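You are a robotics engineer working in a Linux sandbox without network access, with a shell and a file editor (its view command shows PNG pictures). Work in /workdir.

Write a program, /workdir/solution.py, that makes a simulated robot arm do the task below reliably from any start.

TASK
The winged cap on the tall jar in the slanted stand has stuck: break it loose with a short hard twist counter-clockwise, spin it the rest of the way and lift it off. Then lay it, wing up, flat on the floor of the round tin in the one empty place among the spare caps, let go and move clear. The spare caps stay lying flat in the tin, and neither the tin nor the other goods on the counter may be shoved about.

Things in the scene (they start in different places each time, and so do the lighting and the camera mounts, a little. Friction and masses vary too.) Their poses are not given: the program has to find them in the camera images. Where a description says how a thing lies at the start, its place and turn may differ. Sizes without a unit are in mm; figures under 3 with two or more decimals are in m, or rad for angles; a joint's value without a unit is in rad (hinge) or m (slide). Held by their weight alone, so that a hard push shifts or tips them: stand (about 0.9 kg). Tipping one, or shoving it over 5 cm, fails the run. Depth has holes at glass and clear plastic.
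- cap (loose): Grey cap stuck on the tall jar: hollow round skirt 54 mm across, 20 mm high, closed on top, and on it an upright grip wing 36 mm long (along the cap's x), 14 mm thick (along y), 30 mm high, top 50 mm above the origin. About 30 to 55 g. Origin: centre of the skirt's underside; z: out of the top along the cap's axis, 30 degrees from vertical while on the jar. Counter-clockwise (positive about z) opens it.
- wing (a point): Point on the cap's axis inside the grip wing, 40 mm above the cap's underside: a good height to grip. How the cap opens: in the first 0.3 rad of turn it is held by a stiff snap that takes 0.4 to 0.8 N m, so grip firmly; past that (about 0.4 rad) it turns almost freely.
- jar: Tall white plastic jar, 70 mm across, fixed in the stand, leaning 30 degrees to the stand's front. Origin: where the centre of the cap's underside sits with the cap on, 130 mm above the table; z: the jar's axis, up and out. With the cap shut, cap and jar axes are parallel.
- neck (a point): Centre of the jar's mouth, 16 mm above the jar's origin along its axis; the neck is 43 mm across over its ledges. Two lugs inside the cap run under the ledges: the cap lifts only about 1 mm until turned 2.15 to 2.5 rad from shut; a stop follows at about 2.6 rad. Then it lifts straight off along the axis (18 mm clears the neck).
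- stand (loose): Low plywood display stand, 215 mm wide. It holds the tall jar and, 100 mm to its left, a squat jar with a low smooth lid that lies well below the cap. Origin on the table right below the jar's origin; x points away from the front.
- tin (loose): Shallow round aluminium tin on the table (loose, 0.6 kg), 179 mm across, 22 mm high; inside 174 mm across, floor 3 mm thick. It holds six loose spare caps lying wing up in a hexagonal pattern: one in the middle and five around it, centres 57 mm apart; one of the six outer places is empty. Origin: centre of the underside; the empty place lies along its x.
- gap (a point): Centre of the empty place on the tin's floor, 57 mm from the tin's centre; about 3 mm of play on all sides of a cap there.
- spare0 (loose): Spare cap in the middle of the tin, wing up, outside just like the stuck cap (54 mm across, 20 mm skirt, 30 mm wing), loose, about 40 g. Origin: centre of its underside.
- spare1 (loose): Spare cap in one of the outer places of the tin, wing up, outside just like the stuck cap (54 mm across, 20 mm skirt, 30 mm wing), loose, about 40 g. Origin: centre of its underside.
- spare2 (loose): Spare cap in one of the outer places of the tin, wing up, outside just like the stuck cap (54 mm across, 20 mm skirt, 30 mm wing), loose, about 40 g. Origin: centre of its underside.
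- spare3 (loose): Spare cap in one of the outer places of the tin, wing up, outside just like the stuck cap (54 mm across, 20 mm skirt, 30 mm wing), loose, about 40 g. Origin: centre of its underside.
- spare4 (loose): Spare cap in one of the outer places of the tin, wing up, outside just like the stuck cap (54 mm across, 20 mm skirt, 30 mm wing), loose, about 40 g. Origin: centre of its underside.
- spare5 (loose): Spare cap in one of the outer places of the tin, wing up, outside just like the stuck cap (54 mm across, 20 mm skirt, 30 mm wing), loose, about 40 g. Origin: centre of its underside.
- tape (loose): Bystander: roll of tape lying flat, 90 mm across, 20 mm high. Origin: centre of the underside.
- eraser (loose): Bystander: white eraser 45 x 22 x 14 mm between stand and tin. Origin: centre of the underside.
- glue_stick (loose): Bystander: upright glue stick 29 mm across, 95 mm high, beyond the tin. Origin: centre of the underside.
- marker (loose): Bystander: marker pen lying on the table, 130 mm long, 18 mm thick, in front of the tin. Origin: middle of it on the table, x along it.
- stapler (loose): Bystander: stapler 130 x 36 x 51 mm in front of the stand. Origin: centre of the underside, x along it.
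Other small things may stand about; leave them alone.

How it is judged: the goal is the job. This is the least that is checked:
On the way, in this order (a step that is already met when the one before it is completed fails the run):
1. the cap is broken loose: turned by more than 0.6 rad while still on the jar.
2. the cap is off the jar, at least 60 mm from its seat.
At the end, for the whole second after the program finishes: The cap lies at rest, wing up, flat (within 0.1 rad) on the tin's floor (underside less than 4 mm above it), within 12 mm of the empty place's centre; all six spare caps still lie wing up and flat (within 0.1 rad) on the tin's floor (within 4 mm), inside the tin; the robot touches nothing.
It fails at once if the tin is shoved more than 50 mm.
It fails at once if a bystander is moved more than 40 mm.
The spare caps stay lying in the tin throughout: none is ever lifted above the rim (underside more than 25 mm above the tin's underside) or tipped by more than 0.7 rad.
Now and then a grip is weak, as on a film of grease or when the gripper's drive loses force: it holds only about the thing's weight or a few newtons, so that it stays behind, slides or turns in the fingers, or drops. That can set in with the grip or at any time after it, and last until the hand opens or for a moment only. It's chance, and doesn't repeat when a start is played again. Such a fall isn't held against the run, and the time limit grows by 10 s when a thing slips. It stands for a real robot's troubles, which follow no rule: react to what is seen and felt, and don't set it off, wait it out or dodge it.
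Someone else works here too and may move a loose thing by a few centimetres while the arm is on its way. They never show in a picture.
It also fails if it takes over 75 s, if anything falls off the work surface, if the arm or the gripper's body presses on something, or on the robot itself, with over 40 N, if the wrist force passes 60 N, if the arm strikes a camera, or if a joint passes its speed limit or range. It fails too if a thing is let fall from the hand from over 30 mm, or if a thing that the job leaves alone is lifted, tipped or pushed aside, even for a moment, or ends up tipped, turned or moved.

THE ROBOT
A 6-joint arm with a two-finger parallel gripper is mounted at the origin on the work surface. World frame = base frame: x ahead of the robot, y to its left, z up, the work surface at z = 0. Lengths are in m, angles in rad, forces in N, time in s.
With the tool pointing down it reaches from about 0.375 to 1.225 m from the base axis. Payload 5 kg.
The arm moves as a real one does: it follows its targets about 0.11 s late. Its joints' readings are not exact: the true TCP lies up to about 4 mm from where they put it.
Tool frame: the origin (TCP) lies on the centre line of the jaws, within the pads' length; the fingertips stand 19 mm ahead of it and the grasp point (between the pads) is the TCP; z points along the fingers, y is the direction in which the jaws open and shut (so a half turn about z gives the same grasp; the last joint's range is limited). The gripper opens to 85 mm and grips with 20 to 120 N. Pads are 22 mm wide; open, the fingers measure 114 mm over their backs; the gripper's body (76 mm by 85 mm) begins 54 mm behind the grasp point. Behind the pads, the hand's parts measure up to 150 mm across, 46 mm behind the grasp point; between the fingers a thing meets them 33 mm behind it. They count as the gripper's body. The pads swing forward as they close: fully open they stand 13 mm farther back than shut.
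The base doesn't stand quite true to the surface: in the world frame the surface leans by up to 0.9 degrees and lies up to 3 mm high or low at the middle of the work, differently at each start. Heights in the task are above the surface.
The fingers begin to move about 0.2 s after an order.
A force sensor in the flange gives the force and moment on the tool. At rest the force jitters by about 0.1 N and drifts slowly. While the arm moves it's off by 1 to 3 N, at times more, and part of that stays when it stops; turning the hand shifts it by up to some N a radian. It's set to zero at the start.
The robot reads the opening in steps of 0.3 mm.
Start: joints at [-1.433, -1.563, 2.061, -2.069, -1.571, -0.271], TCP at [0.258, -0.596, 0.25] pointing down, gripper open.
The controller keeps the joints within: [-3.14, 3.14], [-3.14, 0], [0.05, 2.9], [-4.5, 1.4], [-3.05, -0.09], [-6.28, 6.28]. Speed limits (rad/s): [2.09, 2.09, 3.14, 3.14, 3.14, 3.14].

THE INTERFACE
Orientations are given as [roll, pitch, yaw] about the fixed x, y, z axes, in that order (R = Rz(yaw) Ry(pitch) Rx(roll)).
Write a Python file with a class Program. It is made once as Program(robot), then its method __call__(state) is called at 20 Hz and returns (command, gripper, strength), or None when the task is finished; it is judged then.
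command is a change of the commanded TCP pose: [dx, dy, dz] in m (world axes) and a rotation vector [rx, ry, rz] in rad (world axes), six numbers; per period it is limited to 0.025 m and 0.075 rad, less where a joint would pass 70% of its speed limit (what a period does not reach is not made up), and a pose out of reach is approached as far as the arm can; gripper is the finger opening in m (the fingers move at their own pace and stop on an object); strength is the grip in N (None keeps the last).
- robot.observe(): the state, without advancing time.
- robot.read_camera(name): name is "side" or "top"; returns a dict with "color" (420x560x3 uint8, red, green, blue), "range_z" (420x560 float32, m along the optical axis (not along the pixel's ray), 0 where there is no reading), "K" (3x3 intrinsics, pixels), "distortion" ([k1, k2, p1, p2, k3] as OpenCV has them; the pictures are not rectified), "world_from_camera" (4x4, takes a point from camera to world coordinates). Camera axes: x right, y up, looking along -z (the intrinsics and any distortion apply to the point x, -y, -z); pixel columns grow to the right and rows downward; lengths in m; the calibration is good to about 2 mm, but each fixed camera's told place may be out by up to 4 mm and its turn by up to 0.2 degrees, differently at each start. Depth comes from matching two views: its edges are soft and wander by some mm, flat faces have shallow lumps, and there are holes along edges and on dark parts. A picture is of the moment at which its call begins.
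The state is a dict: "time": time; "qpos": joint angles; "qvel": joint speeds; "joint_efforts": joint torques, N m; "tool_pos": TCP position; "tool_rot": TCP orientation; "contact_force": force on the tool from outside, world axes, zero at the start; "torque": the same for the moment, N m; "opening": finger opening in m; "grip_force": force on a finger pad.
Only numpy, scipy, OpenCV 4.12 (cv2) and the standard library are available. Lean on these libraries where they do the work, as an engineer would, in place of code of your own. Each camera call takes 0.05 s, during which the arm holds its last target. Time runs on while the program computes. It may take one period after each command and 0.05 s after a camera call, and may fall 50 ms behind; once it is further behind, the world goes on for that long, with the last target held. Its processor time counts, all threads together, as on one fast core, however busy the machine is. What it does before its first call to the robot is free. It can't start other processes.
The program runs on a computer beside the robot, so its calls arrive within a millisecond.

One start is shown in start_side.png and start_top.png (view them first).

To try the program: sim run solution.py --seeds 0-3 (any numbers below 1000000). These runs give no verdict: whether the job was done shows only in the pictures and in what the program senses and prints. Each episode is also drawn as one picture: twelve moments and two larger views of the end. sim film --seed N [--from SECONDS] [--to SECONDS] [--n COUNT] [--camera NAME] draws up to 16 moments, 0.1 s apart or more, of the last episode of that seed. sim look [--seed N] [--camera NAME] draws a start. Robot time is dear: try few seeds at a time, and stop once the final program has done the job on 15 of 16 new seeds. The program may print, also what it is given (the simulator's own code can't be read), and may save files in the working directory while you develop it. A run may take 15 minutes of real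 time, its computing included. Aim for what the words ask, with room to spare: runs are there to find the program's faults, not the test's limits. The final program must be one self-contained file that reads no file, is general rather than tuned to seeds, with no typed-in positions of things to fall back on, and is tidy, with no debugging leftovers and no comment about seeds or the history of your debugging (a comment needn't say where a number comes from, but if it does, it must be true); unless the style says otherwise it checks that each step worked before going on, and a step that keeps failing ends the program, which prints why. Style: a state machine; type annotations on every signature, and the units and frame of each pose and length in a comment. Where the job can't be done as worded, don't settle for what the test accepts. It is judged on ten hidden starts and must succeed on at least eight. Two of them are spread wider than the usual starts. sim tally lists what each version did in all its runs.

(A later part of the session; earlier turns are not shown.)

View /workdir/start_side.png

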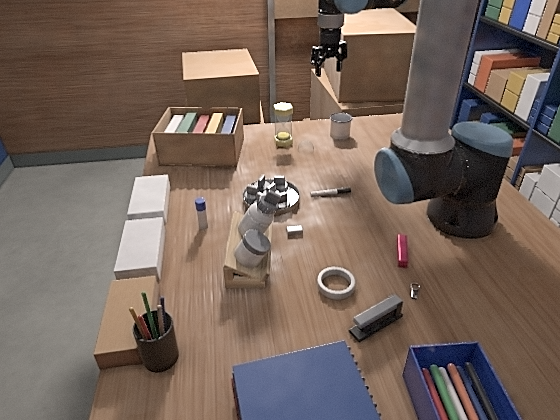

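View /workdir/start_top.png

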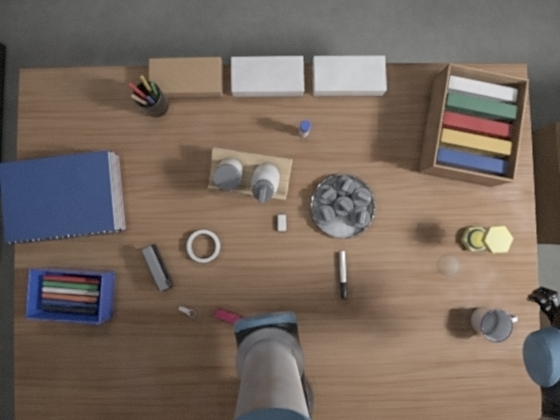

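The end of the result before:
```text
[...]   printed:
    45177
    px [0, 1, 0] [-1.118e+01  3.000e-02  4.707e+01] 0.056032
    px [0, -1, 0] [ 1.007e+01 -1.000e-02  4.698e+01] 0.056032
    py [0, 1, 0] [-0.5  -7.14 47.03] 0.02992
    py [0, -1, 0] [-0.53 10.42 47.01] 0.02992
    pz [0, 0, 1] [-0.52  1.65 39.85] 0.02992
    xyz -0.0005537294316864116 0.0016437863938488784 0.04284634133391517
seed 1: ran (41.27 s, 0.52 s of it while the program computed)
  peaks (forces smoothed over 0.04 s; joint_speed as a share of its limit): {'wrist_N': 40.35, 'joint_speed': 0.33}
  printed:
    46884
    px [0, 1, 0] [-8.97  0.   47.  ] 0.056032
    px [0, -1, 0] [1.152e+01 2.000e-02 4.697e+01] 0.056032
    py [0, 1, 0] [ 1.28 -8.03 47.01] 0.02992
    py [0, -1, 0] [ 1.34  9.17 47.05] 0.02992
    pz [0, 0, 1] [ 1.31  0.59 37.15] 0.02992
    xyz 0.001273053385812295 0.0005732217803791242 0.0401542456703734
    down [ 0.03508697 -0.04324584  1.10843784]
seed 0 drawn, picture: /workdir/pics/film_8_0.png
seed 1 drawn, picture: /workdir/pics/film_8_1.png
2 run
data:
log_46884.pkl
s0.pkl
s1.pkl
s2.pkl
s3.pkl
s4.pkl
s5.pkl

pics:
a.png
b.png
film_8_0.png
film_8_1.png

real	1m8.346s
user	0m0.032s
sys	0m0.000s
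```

View /workdir/pics/film_8_0.png

```bash
cd /workdir; cat > dev/pl.py <<'E'
import pickle,sys,numpy as np
from scipy.spatial.transform import Rotation as R
log,shots,J=pickle.load(open(sys.argv[1],'rb'))
np.set_printoptions(suppress=True,linewidth=200,formatter={'float':lambda x:f'{x:7.2f}'})
Ji=np.linalg.inv(J);tags=sys.argv[2].split(',');k=int(sys.argv[3])
for l in log[::k]:
    if l['tag'] in tags:
        T=Ji@l['tool'];C=Ji@l['cmd']
        print(f"{l['time']:5.2f} {l['tag']:6}",T[:3,3]*1e3,f"{np.arctan2(T[1,0],T[0,0]):5.2f} {np.arctan2(C[1,0],C[0,0]):5.2f}",'F',J[:3,:3].T@l['contact_force'],'T',J[:3,:3].T@l['torque'],f"{l['opening']*1e3:.1f} {l['grip_force']:.0f}")
E
python3 dev/pl.py data/log_46884.pkl px,pz,grip,twist 1;python3 dev/pl.py data/log_46884.pkl spin,lift 2
```

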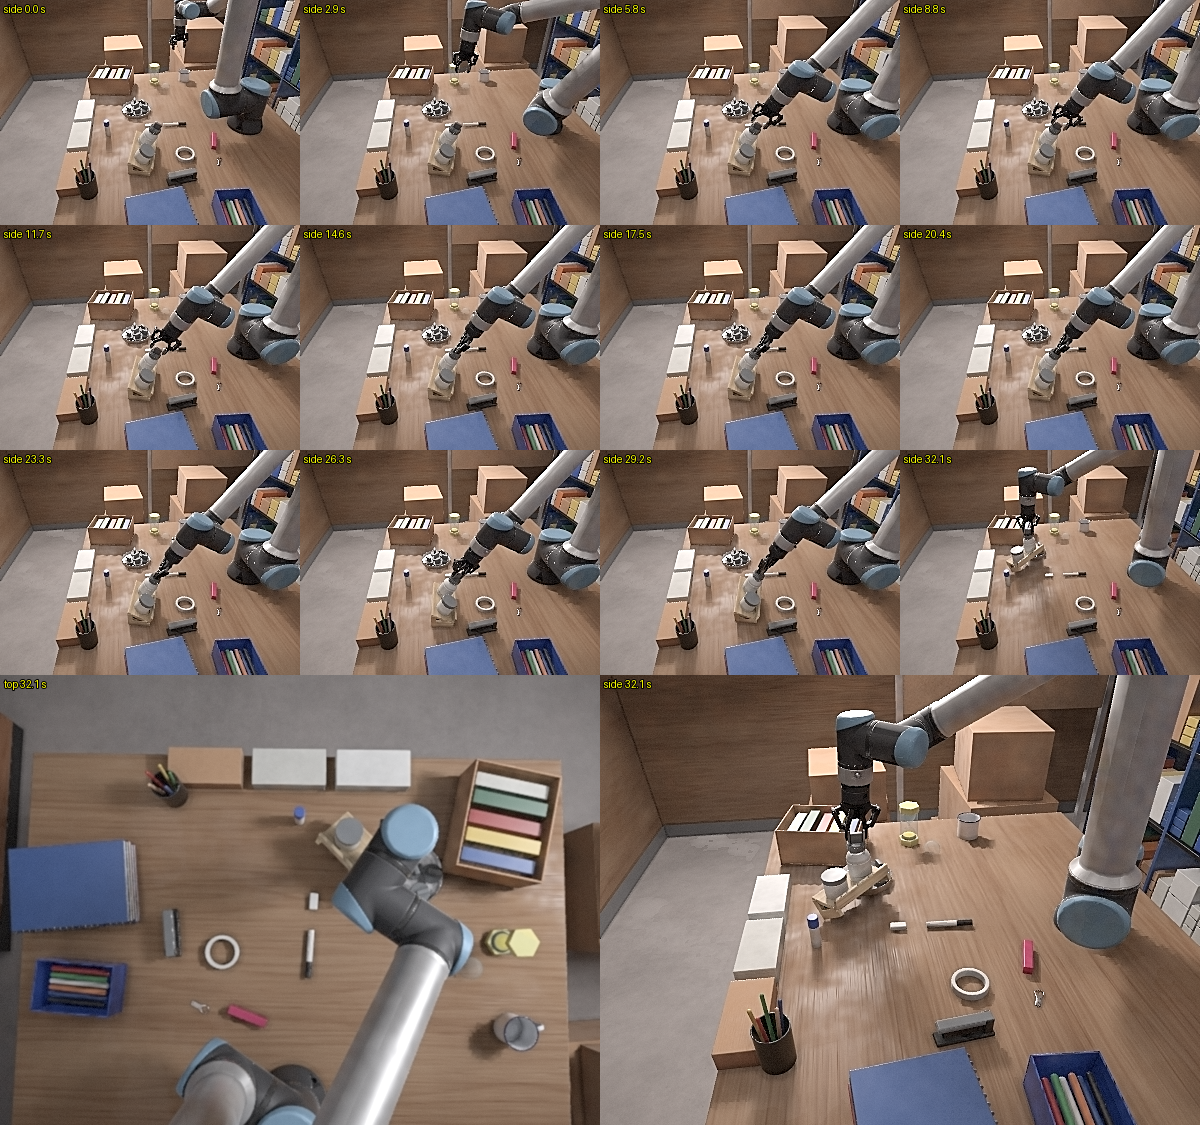

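```text
 6.12 px     [  -0.10   -0.01   48.47] -1.57 -1.57 F [  -3.35    0.12    1.81] T [  -0.04    1.06   -0.05] 56.0 0
 6.17 px     [  -0.13   -0.01   47.57] -1.57 -1.57 F [  -3.80   -0.56    2.15] T [  -0.05    1.06   -0.06] 56.0 0
 6.22 px     [  -0.11    0.00   47.19] -1.57 -1.57 F [  -3.62    0.03    2.55] T [  -0.04    1.06   -0.06] 56.0 0
 6.27 px     [  -0.07    0.00   47.05] -1.57 -1.57 F [  -3.89    0.03    2.62] T [  -0.04    1.06   -0.06] 56.0 0
 6.32 px     [  -0.04    0.01   47.01] -1.57 -1.57 F [  -4.08   -0.29    2.32] T [  -0.05    1.05   -0.06] 56.0 0
 6.37 px     [  -0.02    0.00   46.99] -1.57 -1.57 F [  -4.06   -0.38    2.48] T [  -0.05    1.05   -0.05] 56.0 0
 6.42 px     [  -0.02    0.01   46.99] -1.57 -1.57 F [  -3.69   -0.22    2.57] T [  -0.05    1.05   -0.05] 56.0 0
 6.47 px     [  -0.12   -0.03   47.00] -1.57 -1.57 F [  -3.73    0.07    2.36] T [  -0.04    1.05   -0.06] 56.0 0
 6.52 px     [  -0.32   -0.07   47.01] -1.57 -1.57 F [  -3.81   -0.36    2.69] T [  -0.05    1.05   -0.05] 56.0 0
 6.57 px     [  -0.59   -0.03   47.01] -1.57 -1.57 F [  -3.41    0.12    2.28] T [  -0.04    1.05   -0.05] 56.0 0
 6.62 px     [  -0.88   -0.01   47.00] -1.57 -1.57 F [  -3.54   -0.16    2.34] T [  -0.04    1.06   -0.05] 56.0 0
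 6.67 px     [  -1.18   -0.00   47.00] -1.57 -1.57 F [  -3.23   -0.32    2.98] T [  -0.05    1.05   -0.05] 56.0 0
 6.72 px     [  -1.48    0.00   47.00] -1.57 -1.57 F [  -3.53   -0.51    2.54] T [  -0.04    1.05   -0.04] 56.0 0
 6.77 px     [  -1.78   -0.00   47.00] -1.57 -1.57 F [  -3.13   -0.44    2.57] T [  -0.04    1.05   -0.05] 56.0 0
 6.82 px     [  -2.08    0.00   47.00] -1.57 -1.57 F [  -3.36   -0.11    1.87] T [  -0.04    1.05   -0.04] 56.0 0
 6.87 px     [  -2.37    0.01   47.00] -1.57 -1.57 F [  -3.01   -0.01    2.00] T [  -0.04    1.05   -0.05] 56.0 0
 6.92 px     [  -2.68   -0.00   47.00] -1.57 -1.57 F [  -3.55    0.16    2.15] T [  -0.04    1.04   -0.05] 56.0 0
 6.97 px     [  -2.98    0.00   47.00] -1.57 -1.57 F [  -2.75   -0.12    2.60] T [  -0.04    1.04   -0.04] 56.0 0
 7.02 px     [  -3.27   -0.00   47.00] -1.57 -1.57 F [  -2.60   -0.30    2.24] T [  -0.04    1.05   -0.04] 56.0 0
 7.07 px     [  -3.56    0.00   47.01] -1.57 -1.57 F [  -2.85   -0.37    1.91] T [  -0.04    1.05   -0.04] 56.0 0
 7.12 px     [  -3.86   -0.00   47.01] -1.57 -1.57 F [  -3.27    0.12    2.60] T [  -0.04    1.04   -0.05] 56.0 0
 7.17 px     [  -4.18   -0.00   47.00] -1.57 -1.57 F [  -3.19   -0.29    2.09] T [  -0.03    1.04   -0.05] 56.0 0
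 7.22 px     [  -4.47   -0.00   47.00] -1.57 -1.57 F [  -2.85    0.12    2.15] T [  -0.05    1.05   -0.04] 56.0 0
 7.27 px     [  -4.77    0.00   47.00] -1.57 -1.57 F [  -3.00   -0.65    2.15] T [  -0.03    1.06   -0.05] 56.0 0
 7.32 px     [  -5.07    0.00   47.00] -1.57 -1.57 F [  -3.03   -0.67    2.62] T [  -0.04    1.04   -0.05] 56.0 0
 7.37 px     [  -5.37   -0.00   47.00] -1.57 -1.57 F [  -3.23   -0.40    2.74] T [  -0.05    1.04   -0.04] 56.0 0
 7.42 px     [  -5.67    0.01   47.00] -1.57 -1.57 F [  -3.50   -0.53    2.27] T [  -0.04    1.05   -0.05] 56.0 0
 7.47 px     [  -5.97    0.00   47.00] -1.57 -1.57 F [  -2.81   -0.66    2.64] T [  -0.05    1.05   -0.05] 56.0 0
 7.52 px     [  -6.27   -0.00   47.01] -1.57 -1.57 F [  -3.28   -0.28    2.61] T [  -0.04    1.05   -0.04] 56.0 0
 7.57 px     [  -6.57    0.01   47.00] -1.57 -1.57 F [  -3.59   -0.21    2.48] T [  -0.04    1.05   -0.05] 56.0 0
 7.62 px     [  -6.87    0.00   47.00] -1.57 -1.57 F [  -3.57    0.07    2.05] T [  -0.05    1.05   -0.05] 56.0 0
 7.67 px     [  -7.18    0.01   47.00] -1.57 -1.57 F [  -3.14   -0.79    2.21] T [  -0.04    1.05   -0.05] 56.0 0
 7.72 px     [  -7.46    0.00   47.01] -1.57 -1.57 F [  -2.68   -0.33    2.49] T [  -0.04    1.05   -0.05] 56.0 0
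 7.77 px     [  -7.76   -0.00   47.01] -1.57 -1.57 F [  -2.77   -0.48    2.46] T [  -0.04    1.05   -0.04] 56.0 0
 7.82 px     [  -8.08    0.01   47.00] -1.57 -1.57 F [  -2.76   -0.33    2.90] T [  -0.04    1.05   -0.04] 56.0 0
 7.87 px     [  -8.38    0.00   47.00] -1.57 -1.57 F [  -2.90   -0.32    2.41] T [  -0.05    1.04   -0.04] 56.0 0
 7.92 px     [  -8.67    0.01   47.00] -1.57 -1.57 F [  -3.26   -0.49    2.45] T [  -0.03    1.05   -0.04] 56.0 0
 7.97 px     [  -8.97    0.00   47.00] -1.57 -1.57 F [  -2.41   -0.61    2.05] T [  -0.04    1.05   -0.04] 56.0 0
 8.02 px     [  -9.27    0.01   47.00] -1.57 -1.57 F [  -2.43   -0.31    2.91] T [  -0.02    0.97   -0.04] 56.0 0
 8.07 px     [  -9.39    0.00   47.03] -1.57 -1.57 F [  -2.18    0.05    2.80] T [   0.01    0.86   -0.04] 56.0 0
 8.12 px     [  -9.43   -0.01   47.06] -1.57 -1.57 F [  -2.18   -0.31    3.36] T [   0.02    0.84   -0.04] 56.0 0
 8.17 px     [  -9.45   -0.01   47.06] -1.57 -1.57 F [  -2.06   -0.15    2.93] T [   0.02    0.83   -0.04] 56.0 0
 8.22 px     [  -9.44   -0.00   47.06] -1.57 -1.57 F [  -2.22   -0.04    2.60] T [   0.01    0.86   -0.04] 56.0 0
 8.27 px     [  -9.36    0.04   47.05] -1.57 -1.57 F [  -3.19   -0.48    1.97] T [  -0.04    1.06   -0.04] 56.0 0
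 8.32 px     [  -9.09    0.05   47.01] -1.57 -1.57 F [  -3.58   -0.59    2.34] T [  -0.04    1.08   -0.04] 56.0 0
 8.37 px     [  -8.53    0.03   46.98] -1.57 -1.57 F [  -3.52   -0.46    2.91] T [  -0.05    1.08   -0.05] 56.0 0
 8.42 px     [  -7.56    0.02   46.99] -1.57 -1.57 F [  -3.17   -0.39    2.59] T [  -0.03    1.08   -0.05] 56.0 0
 8.47 px     [  -6.32    0.02   46.98] -1.57 -1.57 F [  -3.70   -0.45    1.81] T [  -0.04    1.06   -0.06] 56.0 0
 8.52 px     [  -4.88    0.02   46.99] -1.57 -1.57 F [  -4.03   -0.08    2.66] T [  -0.04    1.05   -0.06] 56.0 0
 8.57 px     [  -3.43   -0.00   47.01] -1.57 -1.57 F [  -4.04   -0.18    2.03] T [  -0.04    1.03   -0.06] 56.0 0
 8.62 px     [  -2.20   -0.00   47.01] -1.57 -1.57 F [  -3.81    0.11    1.82] T [  -0.04    1.03   -0.06] 56.0 0
 8.67 px     [  -1.24   -0.01   47.02] -1.57 -1.57 F [  -4.07    0.12    2.27] T [  -0.04    1.02   -0.05] 56.0 0
 8.72 px     [  -0.58   -0.01   47.02] -1.57 -1.57 F [  -4.00   -0.24    1.99] T [  -0.04    1.03   -0.06] 56.0 0
 8.77 px     [  -0.19   -0.01   47.03] -1.57 -1.57 F [  -3.47   -0.59    2.13] T [  -0.03    1.04   -0.06] 56.0 0
 8.82 px     [  -0.07   -0.00   47.02] -1.57 -1.57 F [  -3.97   -0.50    2.48] T [  -0.04    1.05   -0.06] 56.0 0
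 8.87 px     [  -0.02    0.01   47.01] -1.57 -1.57 F [  -3.92   -0.14    2.51] T [  -0.04    1.05   -0.06] 56.0 0
 8.92 px     [  -0.00    0.01   47.00] -1.57 -1.57 F [  -4.12    0.01    2.14] T [  -0.04    1.06   -0.06] 56.0 0
 8.97 px     [  -0.00    0.01   47.00] -1.57 -1.57 F [  -3.70   -0.28    2.29] T [  -0.04    1.05   -0.06] 56.0 0
 9.02 px     [   0.01    0.01   47.00] -1.57 -1.57 F [  -3.97   -0.17    2.06] T [  -0.04    1.07   -0.05] 56.0 0
 9.07 px     [   0.11    0.00   47.00] -1.57 -1.57 F [  -4.14    0.09    2.22] T [  -0.04    1.06   -0.06] 56.0 0
 9.12 px     [   0.33    0.01   47.00] -1.57 -1.57 F [  -3.88   -0.38    2.33] T [  -0.04    1.05   -0.06] 56.0 0
 9.17 px     [   0.60    0.00   47.00] -1.57 -1.57 F [  -4.20   -0.56    2.37] T [  -0.04    1.05   -0.05] 56.0 0
 9.22 px     [   0.87   -0.00   47.00] -1.57 -1.57 F [  -3.51   -0.33    2.35] T [  -0.04    1.05   -0.06] 56.0 0
 9.27 px     [   1.18   -0.00   47.01] -1.57 -1.57 F [  -3.56   -0.03    2.04] T [  -0.03    1.06   -0.06] 56.0 0
 9.32 px     [   1.48   -0.00   47.00] -1.57 -1.57 F [  -4.06    0.10    2.06] T [  -0.04    1.05   -0.06] 56.0 0
 9.37 px     [   1.77   -0.00   47.00] -1.57 -1.57 F [  -3.62   -0.45    2.27] T [  -0.03    1.06   -0.06] 56.0 0
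 9.42 px     [   2.07    0.01   47.00] -1.57 -1.57 F [  -3.93    0.01    2.16] T [  -0.04    1.05   -0.07] 56.0 0
 9.47 px     [   2.38    0.01   47.00] -1.57 -1.57 F [  -3.74   -0.13    2.07] T [  -0.04    1.05   -0.06] 56.0 0
 9.52 px     [   2.67    0.00   47.00] -1.57 -1.57 F [  -3.83   -0.18    2.34] T [  -0.04    1.05   -0.06] 56.0 0
 9.57 px     [   2.97    0.00   47.00] -1.57 -1.57 F [  -3.61   -0.43    2.28] T [  -0.04    1.04   -0.07] 56.0 0
 9.62 px     [   3.27    0.00   47.00] -1.57 -1.57 F [  -3.73    0.04    2.41] T [  -0.03    1.05   -0.05] 56.0 0
 9.67 px     [   3.57    0.00   47.00] -1.57 -1.57 F [  -3.66   -0.23    1.98] T [  -0.04    1.05   -0.06] 56.0 0
 9.72 px     [   3.87    0.01   47.00] -1.57 -1.57 F [  -3.46   -0.39    2.14] T [  -0.05    1.06   -0.05] 56.0 0
 9.77 px     [   4.18   -0.00   47.00] -1.57 -1.57 F [  -3.38   -0.30    2.44] T [  -0.04    1.05   -0.06] 56.0 0
 9.82 px     [   4.47    0.01   47.00] -1.57 -1.57 F [  -3.63   -0.20    2.37] T [  -0.04    1.05   -0.06] 56.0 0
 9.87 px     [   4.77   -0.00   47.00] -1.57 -1.57 F [  -3.89   -0.53    2.21] T [  -0.03    1.06   -0.06] 56.0 0
 9.92 px     [   5.08    0.01   47.00] -1.57 -1.57 F [  -4.33   -0.39    2.24] T [  -0.04    1.05   -0.07] 56.0 0
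 9.97 px     [   5.37    0.01   47.00] -1.57 -1.57 F [  -4.34   -0.32    2.03] T [  -0.04    1.05   -0.06] 56.0 0
10.02 px     [   5.68    0.00   47.00] -1.57 -1.57 F [  -4.20    0.05    1.87] T [  -0.04    1.05   -0.07] 56.0 0
10.07 px     [   5.98    0.00   47.00] -1.57 -1.57 F [  -3.91   -0.13    1.84] T [  -0.03    1.05   -0.06] 56.0 0
10.12 px     [   6.28    0.01   47.00] -1.57 -1.57 F [  -4.02   -0.53    1.98] T [  -0.04    1.05   -0.06] 56.0 0
10.17 px     [   6.58    0.00   47.00] -1.57 -1.57 F [  -3.58   -0.21    2.73] T [  -0.04    1.04   -0.06] 56.0 0
10.22 px     [   6.88   -0.00   47.00] -1.57 -1.57 F [  -3.61   -0.60    1.78] T [  -0.04    1.05   -0.06] 56.0 0
10.27 px     [   7.18    0.01   47.00] -1.57 -1.57 F [  -3.61   -0.56    1.88] T [  -0.03    1.06   -0.06] 56.0 0
10.32 px     [   7.48    0.01   47.00] -1.57 -1.57 F [  -3.62   -0.76    2.06] T [  -0.04    1.05   -0.06] 56.0 0
10.37 px     [   7.78   -0.00   47.01] -1.57 -1.57 F [  -4.00   -0.48    2.10] T [  -0.04    1.05   -0.06] 56.0 0
10.42 px     [   8.08   -0.00   47.01] -1.57 -1.57 F [  -3.77   -0.13    1.86] T [  -0.04    1.05   -0.06] 56.0 0
10.47 px     [   8.38    0.01   47.00] -1.57 -1.57 F [  -3.76   -0.46    2.02] T [  -0.04    1.04   -0.06] 56.0 0
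10.52 px     [   8.67    0.00   47.00] -1.57 -1.57 F [  -3.51   -0.71    2.20] T [  -0.04    1.05   -0.06] 56.0 0
10.57 px     [   8.97    0.01   47.01] -1.57 -1.57 F [  -3.90   -0.19    1.73] T [  -0.04    1.05   -0.05] 56.0 0
10.62 px     [   9.26    0.00   47.00] -1.57 -1.57 F [  -3.34   -0.09    1.68] T [  -0.04    1.05   -0.05] 56.0 0
10.67 px     [   9.57   -0.00   47.00] -1.57 -1.57 F [  -3.74   -0.13    2.25] T [  -0.04    1.05   -0.06] 56.0 0
10.72 px     [   9.89   -0.00   47.01] -1.57 -1.57 F [  -4.10   -0.36    2.18] T [  -0.03    1.05   -0.06] 56.0 0
10.77 px     [  10.17    0.00   47.00] -1.57 -1.57 F [  -3.84   -0.52    1.82] T [  -0.04    1.06   -0.05] 56.0 0
10.82 px     [  10.47    0.01   47.00] -1.57 -1.57 F [  -3.81   -0.04    1.95] T [  -0.04    1.05   -0.05] 56.0 0
10.87 px     [  10.76    0.00   47.00] -1.57 -1.57 F [  -4.56   -0.15    2.43] T [  -0.05    1.19   -0.05] 56.0 0
10.92 px     [  11.02    0.00   46.99] -1.57 -1.57 F [  -4.63   -0.28    2.87] T [  -0.05    1.37   -0.06] 56.0 1
10.97 px     [  11.28    0.01   46.98] -1.57 -1.57 F [  -4.63   -0.27    3.28] T [  -0.05    1.39   -0.06] 56.0 1
11.02 px     [  11.52    0.02   46.97] -1.57 -1.57 F [  -6.59   -0.91    5.05] T [  -0.23    1.94   -0.06] 56.0 1
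11.07 px     [  11.74    0.01   46.95] -1.57 -1.57 F [  -6.29   -0.89    4.39] T [  -0.24    1.85   -0.05] 56.0 1
11.12 px     [  11.91   -0.00   46.94] -1.57 -1.57 F [  -6.27   -1.06    4.20] T [  -0.24    1.86   -0.06] 56.0 1
11.17 px     [  11.98   -0.02   46.94] -1.57 -1.57 F [  -6.10   -1.42    3.96] T [  -0.25    1.86   -0.05] 56.0 1
11.22 px     [  12.01   -0.00   46.93] -1.57 -1.57 F [  -5.98   -0.84    4.41] T [  -0.24    1.87   -0.05] 56.0 1
11.27 px     [  12.01    0.00   46.93] -1.57 -1.57 F [  -6.37   -0.88    3.71] T [  -0.22    1.82   -0.05] 56.0 1
11.32 px     [  11.93   -0.04   46.95] -1.57 -1.57 F [  -4.47   -0.44    2.97] T [  -0.14    1.39   -0.06] 56.0 1
11.37 px     [  11.68   -0.06   46.99] -1.57 -1.57 F [  -3.29   -0.29    1.86] T [  -0.05    1.08   -0.06] 56.0 0
11.42 px     [  11.07   -0.04   47.00] -1.57 -1.57 F [  -3.39   -0.29    1.46] T [  -0.05    1.04   -0.05] 56.0 0
11.47 px     [  10.11   -0.03   47.02] -1.57 -1.57 F [  -2.79   -0.65    1.39] T [  -0.04    1.02   -0.05] 56.0 0
11.52 px     [   8.79   -0.02   47.03] -1.57 -1.57 F [  -2.82   -0.94    2.01] T [  -0.04    1.02   -0.04] 56.0 0
11.57 px     [   7.13   -0.02   47.02] -1.57 -1.57 F [  -3.50   -0.50    1.64] T [  -0.04    1.03   -0.04] 56.0 0
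11.62 px     [   5.36    0.00   47.01] -1.57 -1.57 F [  -4.12   -0.21    2.14] T [  -0.04    1.06   -0.05] 56.0 0
11.67 px     [   3.73    0.01   47.00] -1.57 -1.57 F [  -4.00   -1.04    1.91] T [  -0.04    1.07   -0.04] 56.0 0
11.72 px     [   2.37    0.01   46.99] -1.57 -1.57 F [  -3.36   -1.15    2.16] T [  -0.04    1.08   -0.05] 56.0 0
11.77 px     [   1.33    0.02   46.98] -1.57 -1.57 F [  -2.99   -0.36    2.06] T [  -0.04    1.07   -0.05] 56.0 0
19.52 pz     [   1.27    0.52   47.00]  0.00  0.00 F [   1.91    8.18    2.11] T [   0.02    0.98    0.15] 29.9 0
19.57 pz     [   1.27    0.56   47.01]  0.00  0.00 F [   1.96    8.32    2.23] T [   0.03    0.98    0.14] 29.9 0
19.62 pz     [   1.27    0.58   47.01]  0.00  0.00 F [   1.82    8.49    2.07] T [   0.03    0.98    0.15] 29.9 0
19.67 pz     [   1.27    0.58   47.01]  0.00  0.00 F [   1.80    8.37    2.08] T [   0.03    0.99    0.15] 29.9 0
19.72 pz     [   1.27    0.58   47.01]  0.00  0.00 F [   1.81    8.61    2.26] T [   0.03    0.98    0.14] 29.9 0
19.77 pz     [   1.27    0.58   47.00]  0.00  0.00 F [   1.50    8.33    1.82] T [   0.03    0.98    0.14] 29.9 0
19.82 pz     [   1.28    0.57   46.99] -0.00  0.00 F [   1.85    8.43    2.20] T [   0.03    0.98    0.14] 29.9 0
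19.87 pz     [   1.28    0.58   46.89]  0.00  0.00 F [   1.93    8.36    1.97] T [   0.03    0.99    0.13] 29.9 0
19.92 pz     [   1.28    0.58   46.68]  0.00  0.00 F [   2.01    8.22    2.34] T [   0.03    0.98    0.14] 29.9 0
19.97 pz     [   1.28    0.58   46.42]  0.00  0.00 F [   2.16    8.71    2.10] T [   0.03    0.98    0.14] 29.9 0
20.02 pz     [   1.28    0.58   46.13]  0.00  0.00 F [   1.76    8.40    2.19] T [   0.03    0.98    0.14] 29.9 0
20.07 pz     [   1.28    0.58   45.83]  0.00  0.00 F [   1.38    8.28    2.78] T [   0.03    0.99    0.14] 29.9 0
20.12 pz     [   1.27    0.58   45.53]  0.00  0.00 F [   1.63    8.73    2.34] T [   0.03    0.99    0.14] 29.9 0
20.17 pz     [   1.27    0.57   45.23]  0.00  0.00 F [   1.60    8.58    2.06] T [   0.03    0.98    0.14] 29.9 0
20.22 pz     [   1.27    0.57   44.93] -0.00  0.00 F [   1.79    8.85    2.40] T [   0.03    0.98    0.15] 29.9 0
20.27 pz     [   1.27    0.58   44.63]  0.00  0.00 F [   1.92    8.65    1.85] T [   0.03    0.98    0.14] 29.9 0
20.32 pz     [   1.26    0.58   44.33] -0.00  0.00 F [   1.55    8.38    2.11] T [   0.03    0.99    0.14] 29.9 0
20.37 pz     [   1.26    0.57   44.03] -0.00  0.00 F [   1.75    8.01    2.23] T [   0.02    0.98    0.14] 29.9 0
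< truncated lines 133-153 >
...   0.02    0.98    0.15] 29.9 0
21.47 pz     [   1.26    0.59   37.43]  0.00  0.00 F [   1.73    8.10    2.48] T [   0.03    0.97    0.14] 29.9 0
21.52 pz     [   1.31    0.59   37.15]  0.00  0.00 F [   1.90    8.70    5.57] T [   0.14    0.89    0.16] 29.9 2
21.57 pz     [   1.44    0.57   36.97]  0.00  0.00 F [   0.30    8.04   12.95] T [   0.15    1.39    0.17] 29.9 5
21.62 pz     [   1.57    0.54   36.89]  0.00  0.00 F [   0.52    8.52   13.52] T [   0.13    1.35    0.17] 29.9 5
21.67 pz     [   1.64    0.52   36.85]  0.00  0.00 F [   0.52    8.19   13.80] T [   0.12    1.35    0.18] 29.9 5
21.72 pz     [   1.66    0.53   36.83]  0.00  0.00 F [   0.46    8.16   13.27] T [   0.11    1.35    0.17] 29.9 5
21.77 pz     [   1.67    0.52   36.85]  0.00  0.00 F [   0.72    8.32   13.04] T [   0.11    1.31    0.18] 29.9 5
21.82 pz     [   1.64    0.49   36.93]  0.00  0.00 F [   2.83    8.04    7.03] T [   0.01    0.86    0.16] 29.9 2
21.87 pz     [   1.48    0.47   37.12]  0.00  0.00 F [   1.73    7.80    2.83] T [   0.03    0.98    0.14] 29.9 0
21.92 pz     [   1.29    0.54   37.58] -0.00  0.00 F [   1.61    8.36    2.52] T [   0.02    0.98    0.14] 29.9 0
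21.97 pz     [   1.25    0.56   38.40] -0.00  0.00 F [   1.36    8.27    1.83] T [   0.03    0.99    0.14] 29.9 0
22.02 pz     [   1.23    0.57   39.53] -0.00  0.00 F [   1.33    8.39    1.53] T [   0.03    0.99    0.15] 29.9 0
22.07 pz     [   1.22    0.58   40.93] -0.00  0.00 F [   2.77    8.03    1.32] T [   0.03    0.99    0.14] 29.9 0
22.12 pz     [   1.25    0.57   42.43] -0.00  0.00 F [   1.98    8.66    1.29] T [   0.03    0.99    0.14] 29.9 0
22.17 pz     [   1.27    0.58   43.81]  0.00  0.00 F [   2.28    8.53    1.64] T [   0.03    0.99    0.14] 29.9 0
22.22 pz     [   1.29    0.59   44.96]  0.00  0.00 F [   2.15    8.36    1.92] T [   0.03    0.99    0.14] 29.9 0
22.27 pz     [   1.30    0.59   45.85]  0.00  0.00 F [   2.52    7.94    1.41] T [   0.03    0.98    0.14] 29.9 0
22.32 pz     [   1.31    0.58   46.44]  0.00  0.00 F [   2.10    7.67    1.93] T [   0.03    0.99    0.15] 29.9 0
22.37 pz     [   1.35    0.58   46.62]  0.00  0.00 F [   2.02    8.46    2.08] T [   0.03    0.98    0.15] 29.9 0
22.42 pz     [   1.34    0.64   46.28]  0.00  0.00 F [   1.85    8.25    2.10] T [   0.03    0.98    0.15] 29.9 0
22.47 pz     [   1.36    0.62   45.50]  0.00  0.00 F [   1.97    8.18    2.76] T [   0.03    0.99    0.15] 29.9 0
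22.52 pz     [   1.34    0.59   44.29]  0.00  0.00 F [   1.78    7.81    2.71] T [   0.03    0.98    0.14] 29.9 0
22.57 pz     [   1.30    0.59   42.96]  0.00  0.00 F [   2.07    8.60    2.03] T [   0.03    0.98    0.14] 29.9 0
22.62 pz     [   1.27    0.58   41.79] -0.00  0.00 F [   2.26    8.39    2.39] T [   0.03    0.97    0.14] 29.9 0
22.67 grip   [   1.24    0.57   40.95] -0.00  0.00 F [   1.94    7.98    2.17] T [   0.03    0.97    0.15] 29.9 0
22.72 grip   [   1.21    0.58   40.48] -0.00  0.00 F [   1.69    8.25    2.29] T [   0.02    0.97    0.15] 29.9 0
22.77 grip   [   1.23    0.58   40.27] -0.00  0.00 F [   2.16    8.39    2.54] T [   0.02    0.97    0.15] 29.9 0
22.82 grip   [   1.24    0.58   40.19] -0.00  0.00 F [   2.17    8.19    2.51] T [   0.02    0.97    0.14] 29.9 0
22.87 grip   [   1.25    0.58   40.17] -0.00  0.00 F [   2.09    8.34    2.30] T [   0.03    0.97    0.15] 24.2 0
22.92 grip   [   1.26    0.59   40.16]  0.00  0.00 F [   2.03    8.39    2.27] T [   0.03    0.98    0.15] 16.6 0
22.97 grip   [   1.45    0.56   40.28]  0.00  0.00 F [   1.40    9.06    7.57] T [   0.16    1.24    0.16] 12.2 98
23.02 grip   [   1.44    0.57   40.29]  0.00  0.00 F [   1.73    8.97    6.83] T [   0.15    1.12    0.16] 12.2 98
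23.07 grip   [   1.44    0.58   40.29]  0.00  0.00 F [   1.83    9.21    6.53] T [   0.14    1.10    0.16] 12.2 98
23.12 grip   [   1.44    0.57   40.29]  0.00  0.00 F [   1.94    8.61    6.71] T [   0.14    1.10    0.15] 12.2 98
23.17 grip   [   1.44    0.57   40.29]  0.00  0.00 F [   1.82    8.62    6.84] T [   0.14    1.11    0.16] 12.2 98
23.22 grip   [   1.44    0.57   40.29]  0.00  0.00 F [   1.69    8.50    6.51] T [   0.15    1.10    0.16] 12.2 98
23.27 grip   [   1.44    0.57   40.29]  0.00  0.00 F [   1.74    8.81    6.76] T [   0.14    1.10    0.16] 12.2 98
23.32 grip   [   1.43    0.58   40.30]  0.00  0.00 F [   1.36    8.64    6.52] T [   0.14    1.10    0.16] 12.2 98
23.37 grip   [   1.44    0.57   40.29]  0.00  0.00 F [   1.71    8.51    6.68] T [   0.14    1.10    0.16] 12.2 98
23.42 grip   [   1.44    0.57   40.29]  0.00  0.00 F [   1.81    8.75    6.83] T [   0.15    1.11    0.15] 12.2 98
23.47 grip   [   1.44    0.57   40.29]  0.00  0.00 F [   1.67    8.82    7.08] T [   0.14    1.10    0.16] 12.2 98
23.52 grip   [   1.44    0.56   40.29]  0.00  0.00 F [   1.84    8.64    6.56] T [   0.14    1.10    0.16] 12.2 98
23.57 grip   [   1.44    0.57   40.29]  0.00  0.00 F [   1.35    8.88    6.73] T [   0.15    1.10    0.15] 12.2 98
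23.62 grip   [   1.45    0.58   40.29]  0.00  0.00 F [   1.74    8.71    6.94] T [   0.14    1.10    0.15] 12.2 98
23.67 grip   [   1.43    0.56   40.29]  0.00  0.00 F [   1.50    8.63    6.69] T [   0.14    1.10    0.15] 12.2 98
23.72 grip   [   1.46    0.57   40.30]  0.00  0.00 F [   1.44    8.72    6.67] T [   0.15    1.10    0.16] 12.2 98
23.77 grip   [   1.45    0.57   40.30]  0.00  0.00 F [   1.89    8.79    6.63] T [   0.15    1.10    0.15] 12.2 98
23.82 grip   [   1.44    0.58   40.29]  0.00  0.00 F [   1.54    8.95    7.18] T [   0.14    1.10    0.15] 12.2 98
23.87 twist  [   1.45    0.57   40.30]  0.00  0.01 F [   1.51    9.17    6.94] T [   0.17    1.09    0.15] 12.2 98
23.92 twist  [   1.45    0.59   40.29]  0.00  0.03 F [   1.72    8.96    6.42] T [   0.29    0.99    0.12] 12.2 98
23.97 twist  [   1.47    0.60   40.30]  0.01  0.05 F [   2.92   10.26    6.15] T [   0.35    0.97    0.08] 12.2 98
24.02 twist  [   1.46    0.62   40.29]  0.03  0.08 F [   1.58   10.50    6.07] T [   0.42    1.09   -0.00] 12.2 98
24.07 twist  [   1.40    0.64   40.28]  0.06  0.13 F [   0.91   10.04    5.76] T [   0.38    1.19   -0.16] 12.2 98
24.12 twist  [   1.31    0.61   40.22]  0.09  0.18 F [   1.56    8.70    1.40] T [   0.06    1.03   -0.25] 12.2 97
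24.17 twist  [   1.21    0.58   40.14]  0.13  0.23 F [   1.89    8.99    1.79] T [   0.01    0.96   -0.35] 12.2 98
24.22 twist  [   1.26    0.56   40.16]  0.17  0.28 F [   2.22    9.72    3.06] T [   0.15    0.78   -0.39] 12.2 98
24.27 twist  [   1.30    0.56   40.16]  0.22  0.33 F [   2.84    8.68    1.71] T [   0.40    0.86   -0.50] 12.2 98
24.32 twist  [   1.29    0.61   40.15]  0.27  0.38 F [   2.85    7.78    1.54] T [   0.72    0.61   -0.60] 12.2 98
24.37 twist  [   1.41    0.59   40.19]  0.32  0.42 F [   2.99    8.26    1.78] T [   0.32    0.49   -0.59] 12.2 98
24.42 twist  [   1.53    0.47   40.25]  0.37  0.48 F [   3.06    7.24    2.91] T [  -0.12    0.38   -0.49] 12.2 98
24.47 twist  [   1.65    0.38   40.30]  0.42  0.53 F [   2.71    6.67    2.88] T [  -0.46    0.67   -0.33] 12.2 98
24.52 twist  [   1.46    0.38   40.23]  0.47  0.57 F [   0.73    8.75   -0.98] T [  -0.26    1.29   -0.09] 12.2 98
24.57 twist  [   1.29    0.48   40.15]  0.52  0.62 F [   0.36   10.34    3.27] T [   0.12    0.74    0.29] 12.2 98
24.62 twist  [   1.43    0.47   40.22]  0.57  0.65 F [   0.69    9.66    2.53] T [  -0.22    0.70    0.18] 12.2 98
24.67 twist  [   1.52    0.44   40.26]  0.61  0.67 F [   1.20   10.73    3.68] T [  -0.11    0.58    0.13] 12.2 98
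24.72 twist  [   1.61    0.45   40.30]  0.64  0.69 F [   1.45   11.70    4.12] T [   0.10    0.50    0.10] 12.2 98
24.77 twist  [   1.67    0.49   40.34]  0.67  0.70 F [   1.96   11.28    3.66] T [   0.26    0.44    0.12] 12.2 98
24.82 twist  [   1.71    0.50   40.36]  0.68  0.70 F [   1.30   12.20    4.69] T [   0.31    0.43    0.08] 12.2 98
24.87 twist  [   1.72    0.52   40.37]  0.69  0.70 F [   1.28   12.11    5.20] T [   0.35    0.45    0.08] 12.2 98
24.92 twist  [   1.72    0.52   40.37]  0.70  0.70 F [   1.35   12.30    4.97] T [   0.35    0.43    0.09] 12.2 98
24.97 twist  [   1.71    0.53   40.37]  0.70  0.70 F [   1.37   12.07    4.74] T [   0.36    0.45    0.08] 12.2 98
25.02 twist  [   1.72    0.53   40.37]  0.70  0.70 F [   1.38   11.92    4.67] T [   0.39    0.46    0.12] 12.2 98
25.07 twist  [   1.71    0.55   40.36]  0.70  0.70 F [   1.35   11.86    4.74] T [   0.37    0.43    0.12] 12.2 98
25.12 twist  [   1.72    0.53   40.37]  0.70  0.70 F [   1.26   11.97    4.94] T [   0.37    0.44    0.11] 12.2 98
25.17 twist  [   1.73    0.53   40.38]  0.70  0.70 F [   1.31   12.11    4.94] T [   0.37    0.44    0.11] 12.2 98
25.22 spin   [   1.72    0.54   40.37]  0.70  0.71 F [   1.48   12.36    4.64] T [   0.36    0.43    0.09] 12.2 98
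25.32 spin   [   1.71    0.55   40.37]  0.71  0.75 F [   1.69   12.53    5.16] T [   0.47    0.47    0.09] 12.2 98
25.42 spin   [   1.70    0.59   40.36]  0.76  0.83 F [   0.61   13.90    5.78] T [   0.63    0.46    0.09] 12.2 98
25.52 spin   [   1.68    0.61   40.36]  0.83  0.94 F [  -0.57   14.27    3.93] T [   0.68    0.51    0.11] 12.2 98
25.62 spin   [   1.62    0.60   40.33]  0.93  1.04 F [  -0.59   13.63    3.58] T [   0.37    0.59    0.12] 12.2 98
25.72 spin   [   1.67    0.58   40.35]  1.04  1.14 F [  -1.23   13.66    4.20] T [   0.59    0.41    0.12] 12.2 98
25.82 spin   [   1.75    0.65   40.39]  1.14  1.25 F [  -1.94   16.75    5.59] T [   0.92    0.29    0.15] 12.2 98
25.92 spin   [   1.72    0.70   40.37]  1.24  1.35 F [  -1.86   16.12    4.13] T [   0.96    0.42    0.17] 12.2 98
26.02 spin   [   1.61    0.67   40.32]  1.35  1.46 F [  -3.14   15.16    4.52] T [   0.60    0.40    0.16] 12.2 98
26.12 spin   [   1.68    0.67   40.35]  1.45  1.56 F [  -4.00   15.85    4.04] T [   0.93    0.34    0.16] 12.2 98
26.22 spin   [   1.72    0.71   40.37]  1.56  1.67 F [  -3.73   16.61    4.31] T [   1.13    0.32    0.14] 12.2 98
26.32 spin   [   1.61    0.75   40.32]  1.66  1.77 F [  -4.93   16.49    2.17] T [   1.05    0.55    0.13] 12.2 98
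26.42 spin   [   1.60    0.68   40.30]  1.77  1.88 F [  -6.95   14.74    3.14] T [   0.77    0.40    0.10] 12.2 98
26.52 spin   [   1.62    0.72   40.31]  1.87  1.98 F [  -6.00   15.52    3.13] T [   1.10    0.33    0.09] 12.2 98
26.62 spin   [   1.66    0.75   40.33]  1.98  2.09 F [  -7.34   15.81    3.03] T [   1.19    0.31    0.08] 12.2 98
26.72 spin   [   1.71    0.71   40.37]  2.08  2.19 F [  -8.27   14.37    5.24] T [   0.84    0.31    0.10] 12.2 98
26.82 spin   [   1.78    0.63   40.40]  2.19  2.29 F [  -8.55   12.45    5.50] T [   0.69    0.26    0.07] 12.2 98
26.92 spin   [   1.82    0.67   40.41]  2.29  2.40 F [  -8.11   13.96    6.47] T [   0.98    0.22    0.06] 12.2 98
27.02 spin   [   1.84    0.70   40.43]  2.39  2.48 F [  -7.69   13.30    6.25] T [   1.05    0.20    0.05] 12.2 98
27.12 spin   [   1.87    0.68   40.45]  2.47  2.52 F [  -8.71   11.83    6.65] T [   0.90    0.18    0.05] 12.2 98
27.22 spin   [   1.89    0.65   40.46]  2.51  2.53 F [  -8.43   11.22    5.91] T [   0.81    0.15    0.03] 12.2 98
27.32 spin   [   1.91    0.64   40.46]  2.53  2.53 F [  -8.52   11.26    5.88] T [   0.78    0.14    0.03] 12.2 98
27.42 spin   [   1.92    0.63   40.47]  2.53  2.53 F [  -8.76   11.27    5.65] T [   0.78    0.14    0.03] 12.2 98
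27.52 spin   [   1.92    0.64   40.47]  2.53  2.53 F [  -8.77   11.26    5.84] T [   0.78    0.14    0.03] 12.2 98
27.62 lift   [   1.92    0.64   40.47]  2.53  2.53 F [  -8.54   11.33    5.57] T [   0.78    0.15    0.04] 12.2 98
27.72 lift   [   1.78    0.58   40.65]  2.53  2.53 F [  -9.84   10.93    3.25] T [   0.55    0.46    0.04] 12.2 98
27.82 lift   [   1.37    0.62   41.22]  2.53  2.53 F [ -11.19   10.42    1.30] T [   0.40    0.94    0.06] 12.2 98
27.92 lift   [   1.27    0.66   42.54]  2.53  2.53 F [ -11.44   10.61    0.80] T [   0.43    0.90    0.06] 12.2 98
28.02 lift   [   1.27    0.66   44.30]  2.53  2.53 F [ -10.82   10.63    0.96] T [   0.43    0.90    0.06] 12.2 98
28.12 lift   [   1.28    0.66   46.16]  2.53  2.53 F [ -10.43   10.48    0.78] T [   0.43    0.90    0.06] 12.2 98
28.22 lift   [   1.29    0.67   48.04]  2.53  2.53 F [ -10.76   11.12    0.45] T [   0.43    0.91    0.06] 12.2 98
28.32 lift   [   1.29    0.67   49.92]  2.53  2.53 F [ -10.66    9.90    0.48] T [   0.43    0.91    0.06] 12.2 98
28.42 lift   [   1.28    0.67   51.78]  2.53  2.53 F [ -11.02   10.01    0.59] T [   0.43    0.92    0.07] 12.2 98
28.52 lift   [   1.28    0.67   53.66]  2.53  2.53 F [ -10.47    9.81    1.05] T [   0.43    0.92    0.06] 12.2 98
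28.62 lift   [   1.24    0.62   55.53]  2.53  2.53 F [ -12.08    9.23    1.03] T [   0.06    1.17    0.06] 12.2 98
28.72 lift   [   1.21    0.60   57.39]  2.53  2.53 F [ -11.94    9.12    1.28] T [   0.06    1.17    0.05] 12.2 98
28.82 lift   [   1.20    0.60   59.27]  2.53  2.53 F [ -11.79    9.28    0.92] T [   0.06    1.17    0.05] 12.2 98
28.92 lift   [   1.20    0.59   61.13]  2.53  2.53 F [ -12.11    9.12    0.98] T [   0.06    1.18    0.05] 12.2 98
29.02 lift   [   1.20    0.60   63.01]  2.53  2.53 F [ -11.56    9.16    0.70] T [   0.07    1.18    0.05] 12.2 98
29.12 lift   [   1.21    0.59   64.89]  2.53  2.53 F [ -11.58    9.55    0.52] T [   0.06    1.18    0.05] 12.2 98
29.22 lift   [   1.22    0.59   66.76]  2.53  2.53 F [ -12.39    9.61    1.09] T [   0.06    1.17    0.06] 12.2 98
29.32 lift   [   1.23    0.59   68.40]  2.53  2.53 F [ -12.10    9.04    1.23] T [   0.07    1.18    0.06] 12.2 98
29.42 lift   [   1.23    0.59   69.52]  2.53  2.53 F [ -11.98    9.57    1.18] T [   0.06    1.17    0.07] 12.2 98
29.52 lift   [   1.19    0.59   70.31]  2.53  2.53 F [ -11.89    9.31    0.65] T [   0.07    1.18    0.06] 12.2 98
29.62 lift   [   1.12    0.58   72.53]  2.53  2.53 F [ -11.85    8.98    0.41] T [   0.07    1.18    0.05] 12.2 98
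29.72 lift   [   1.10    0.58   77.30]  2.53  2.53 F [ -11.53    9.33    0.76] T [   0.07    1.18    0.06] 12.2 98
29.82 lift   [   1.14    0.58   84.51]  2.53  2.53 F [ -12.42    9.35    0.54] T [   0.07    1.19    0.06] 12.2 98
29.92 lift   [   1.20    0.58   92.69]  2.53  2.53 F [ -12.09    8.11    1.55] T [   0.06    1.18    0.06] 12.2 98
30.02 lift   [   1.23    0.57  101.01]  2.53  2.53 F [ -11.62    9.25    0.50] T [   0.07    1.18    0.06] 12.2 98
30.12 lift   [   1.27    0.58  109.05]  2.53  2.53 F [ -12.22    9.48    1.65] T [   0.06    1.18    0.06] 12.2 98
30.22 lift   [   1.31    0.59  115.26]  2.53  2.53 F [ -11.84    9.74    1.17] T [   0.07    1.17    0.05] 12.2 98
30.32 lift   [   1.33    0.58  118.85]  2.53  2.53 F [ -11.89    9.48    1.53] T [   0.07    1.17    0.06] 12.2 98
30.42 lift   [   1.30    0.59  119.97]  2.53  2.53 F [ -11.77    9.55    0.81] T [   0.06    1.17    0.05] 12.2 98
30.52 lift   [   1.23    0.58  120.12]  2.53  2.53 F [ -11.81    9.31    0.76] T [   0.06    1.18    0.05] 12.2 98
30.62 lift   [   1.22    0.59  120.13]  2.53  2.53 F [ -11.56    9.42    1.15] T [   0.07    1.18    0.05] 12.2 98
```

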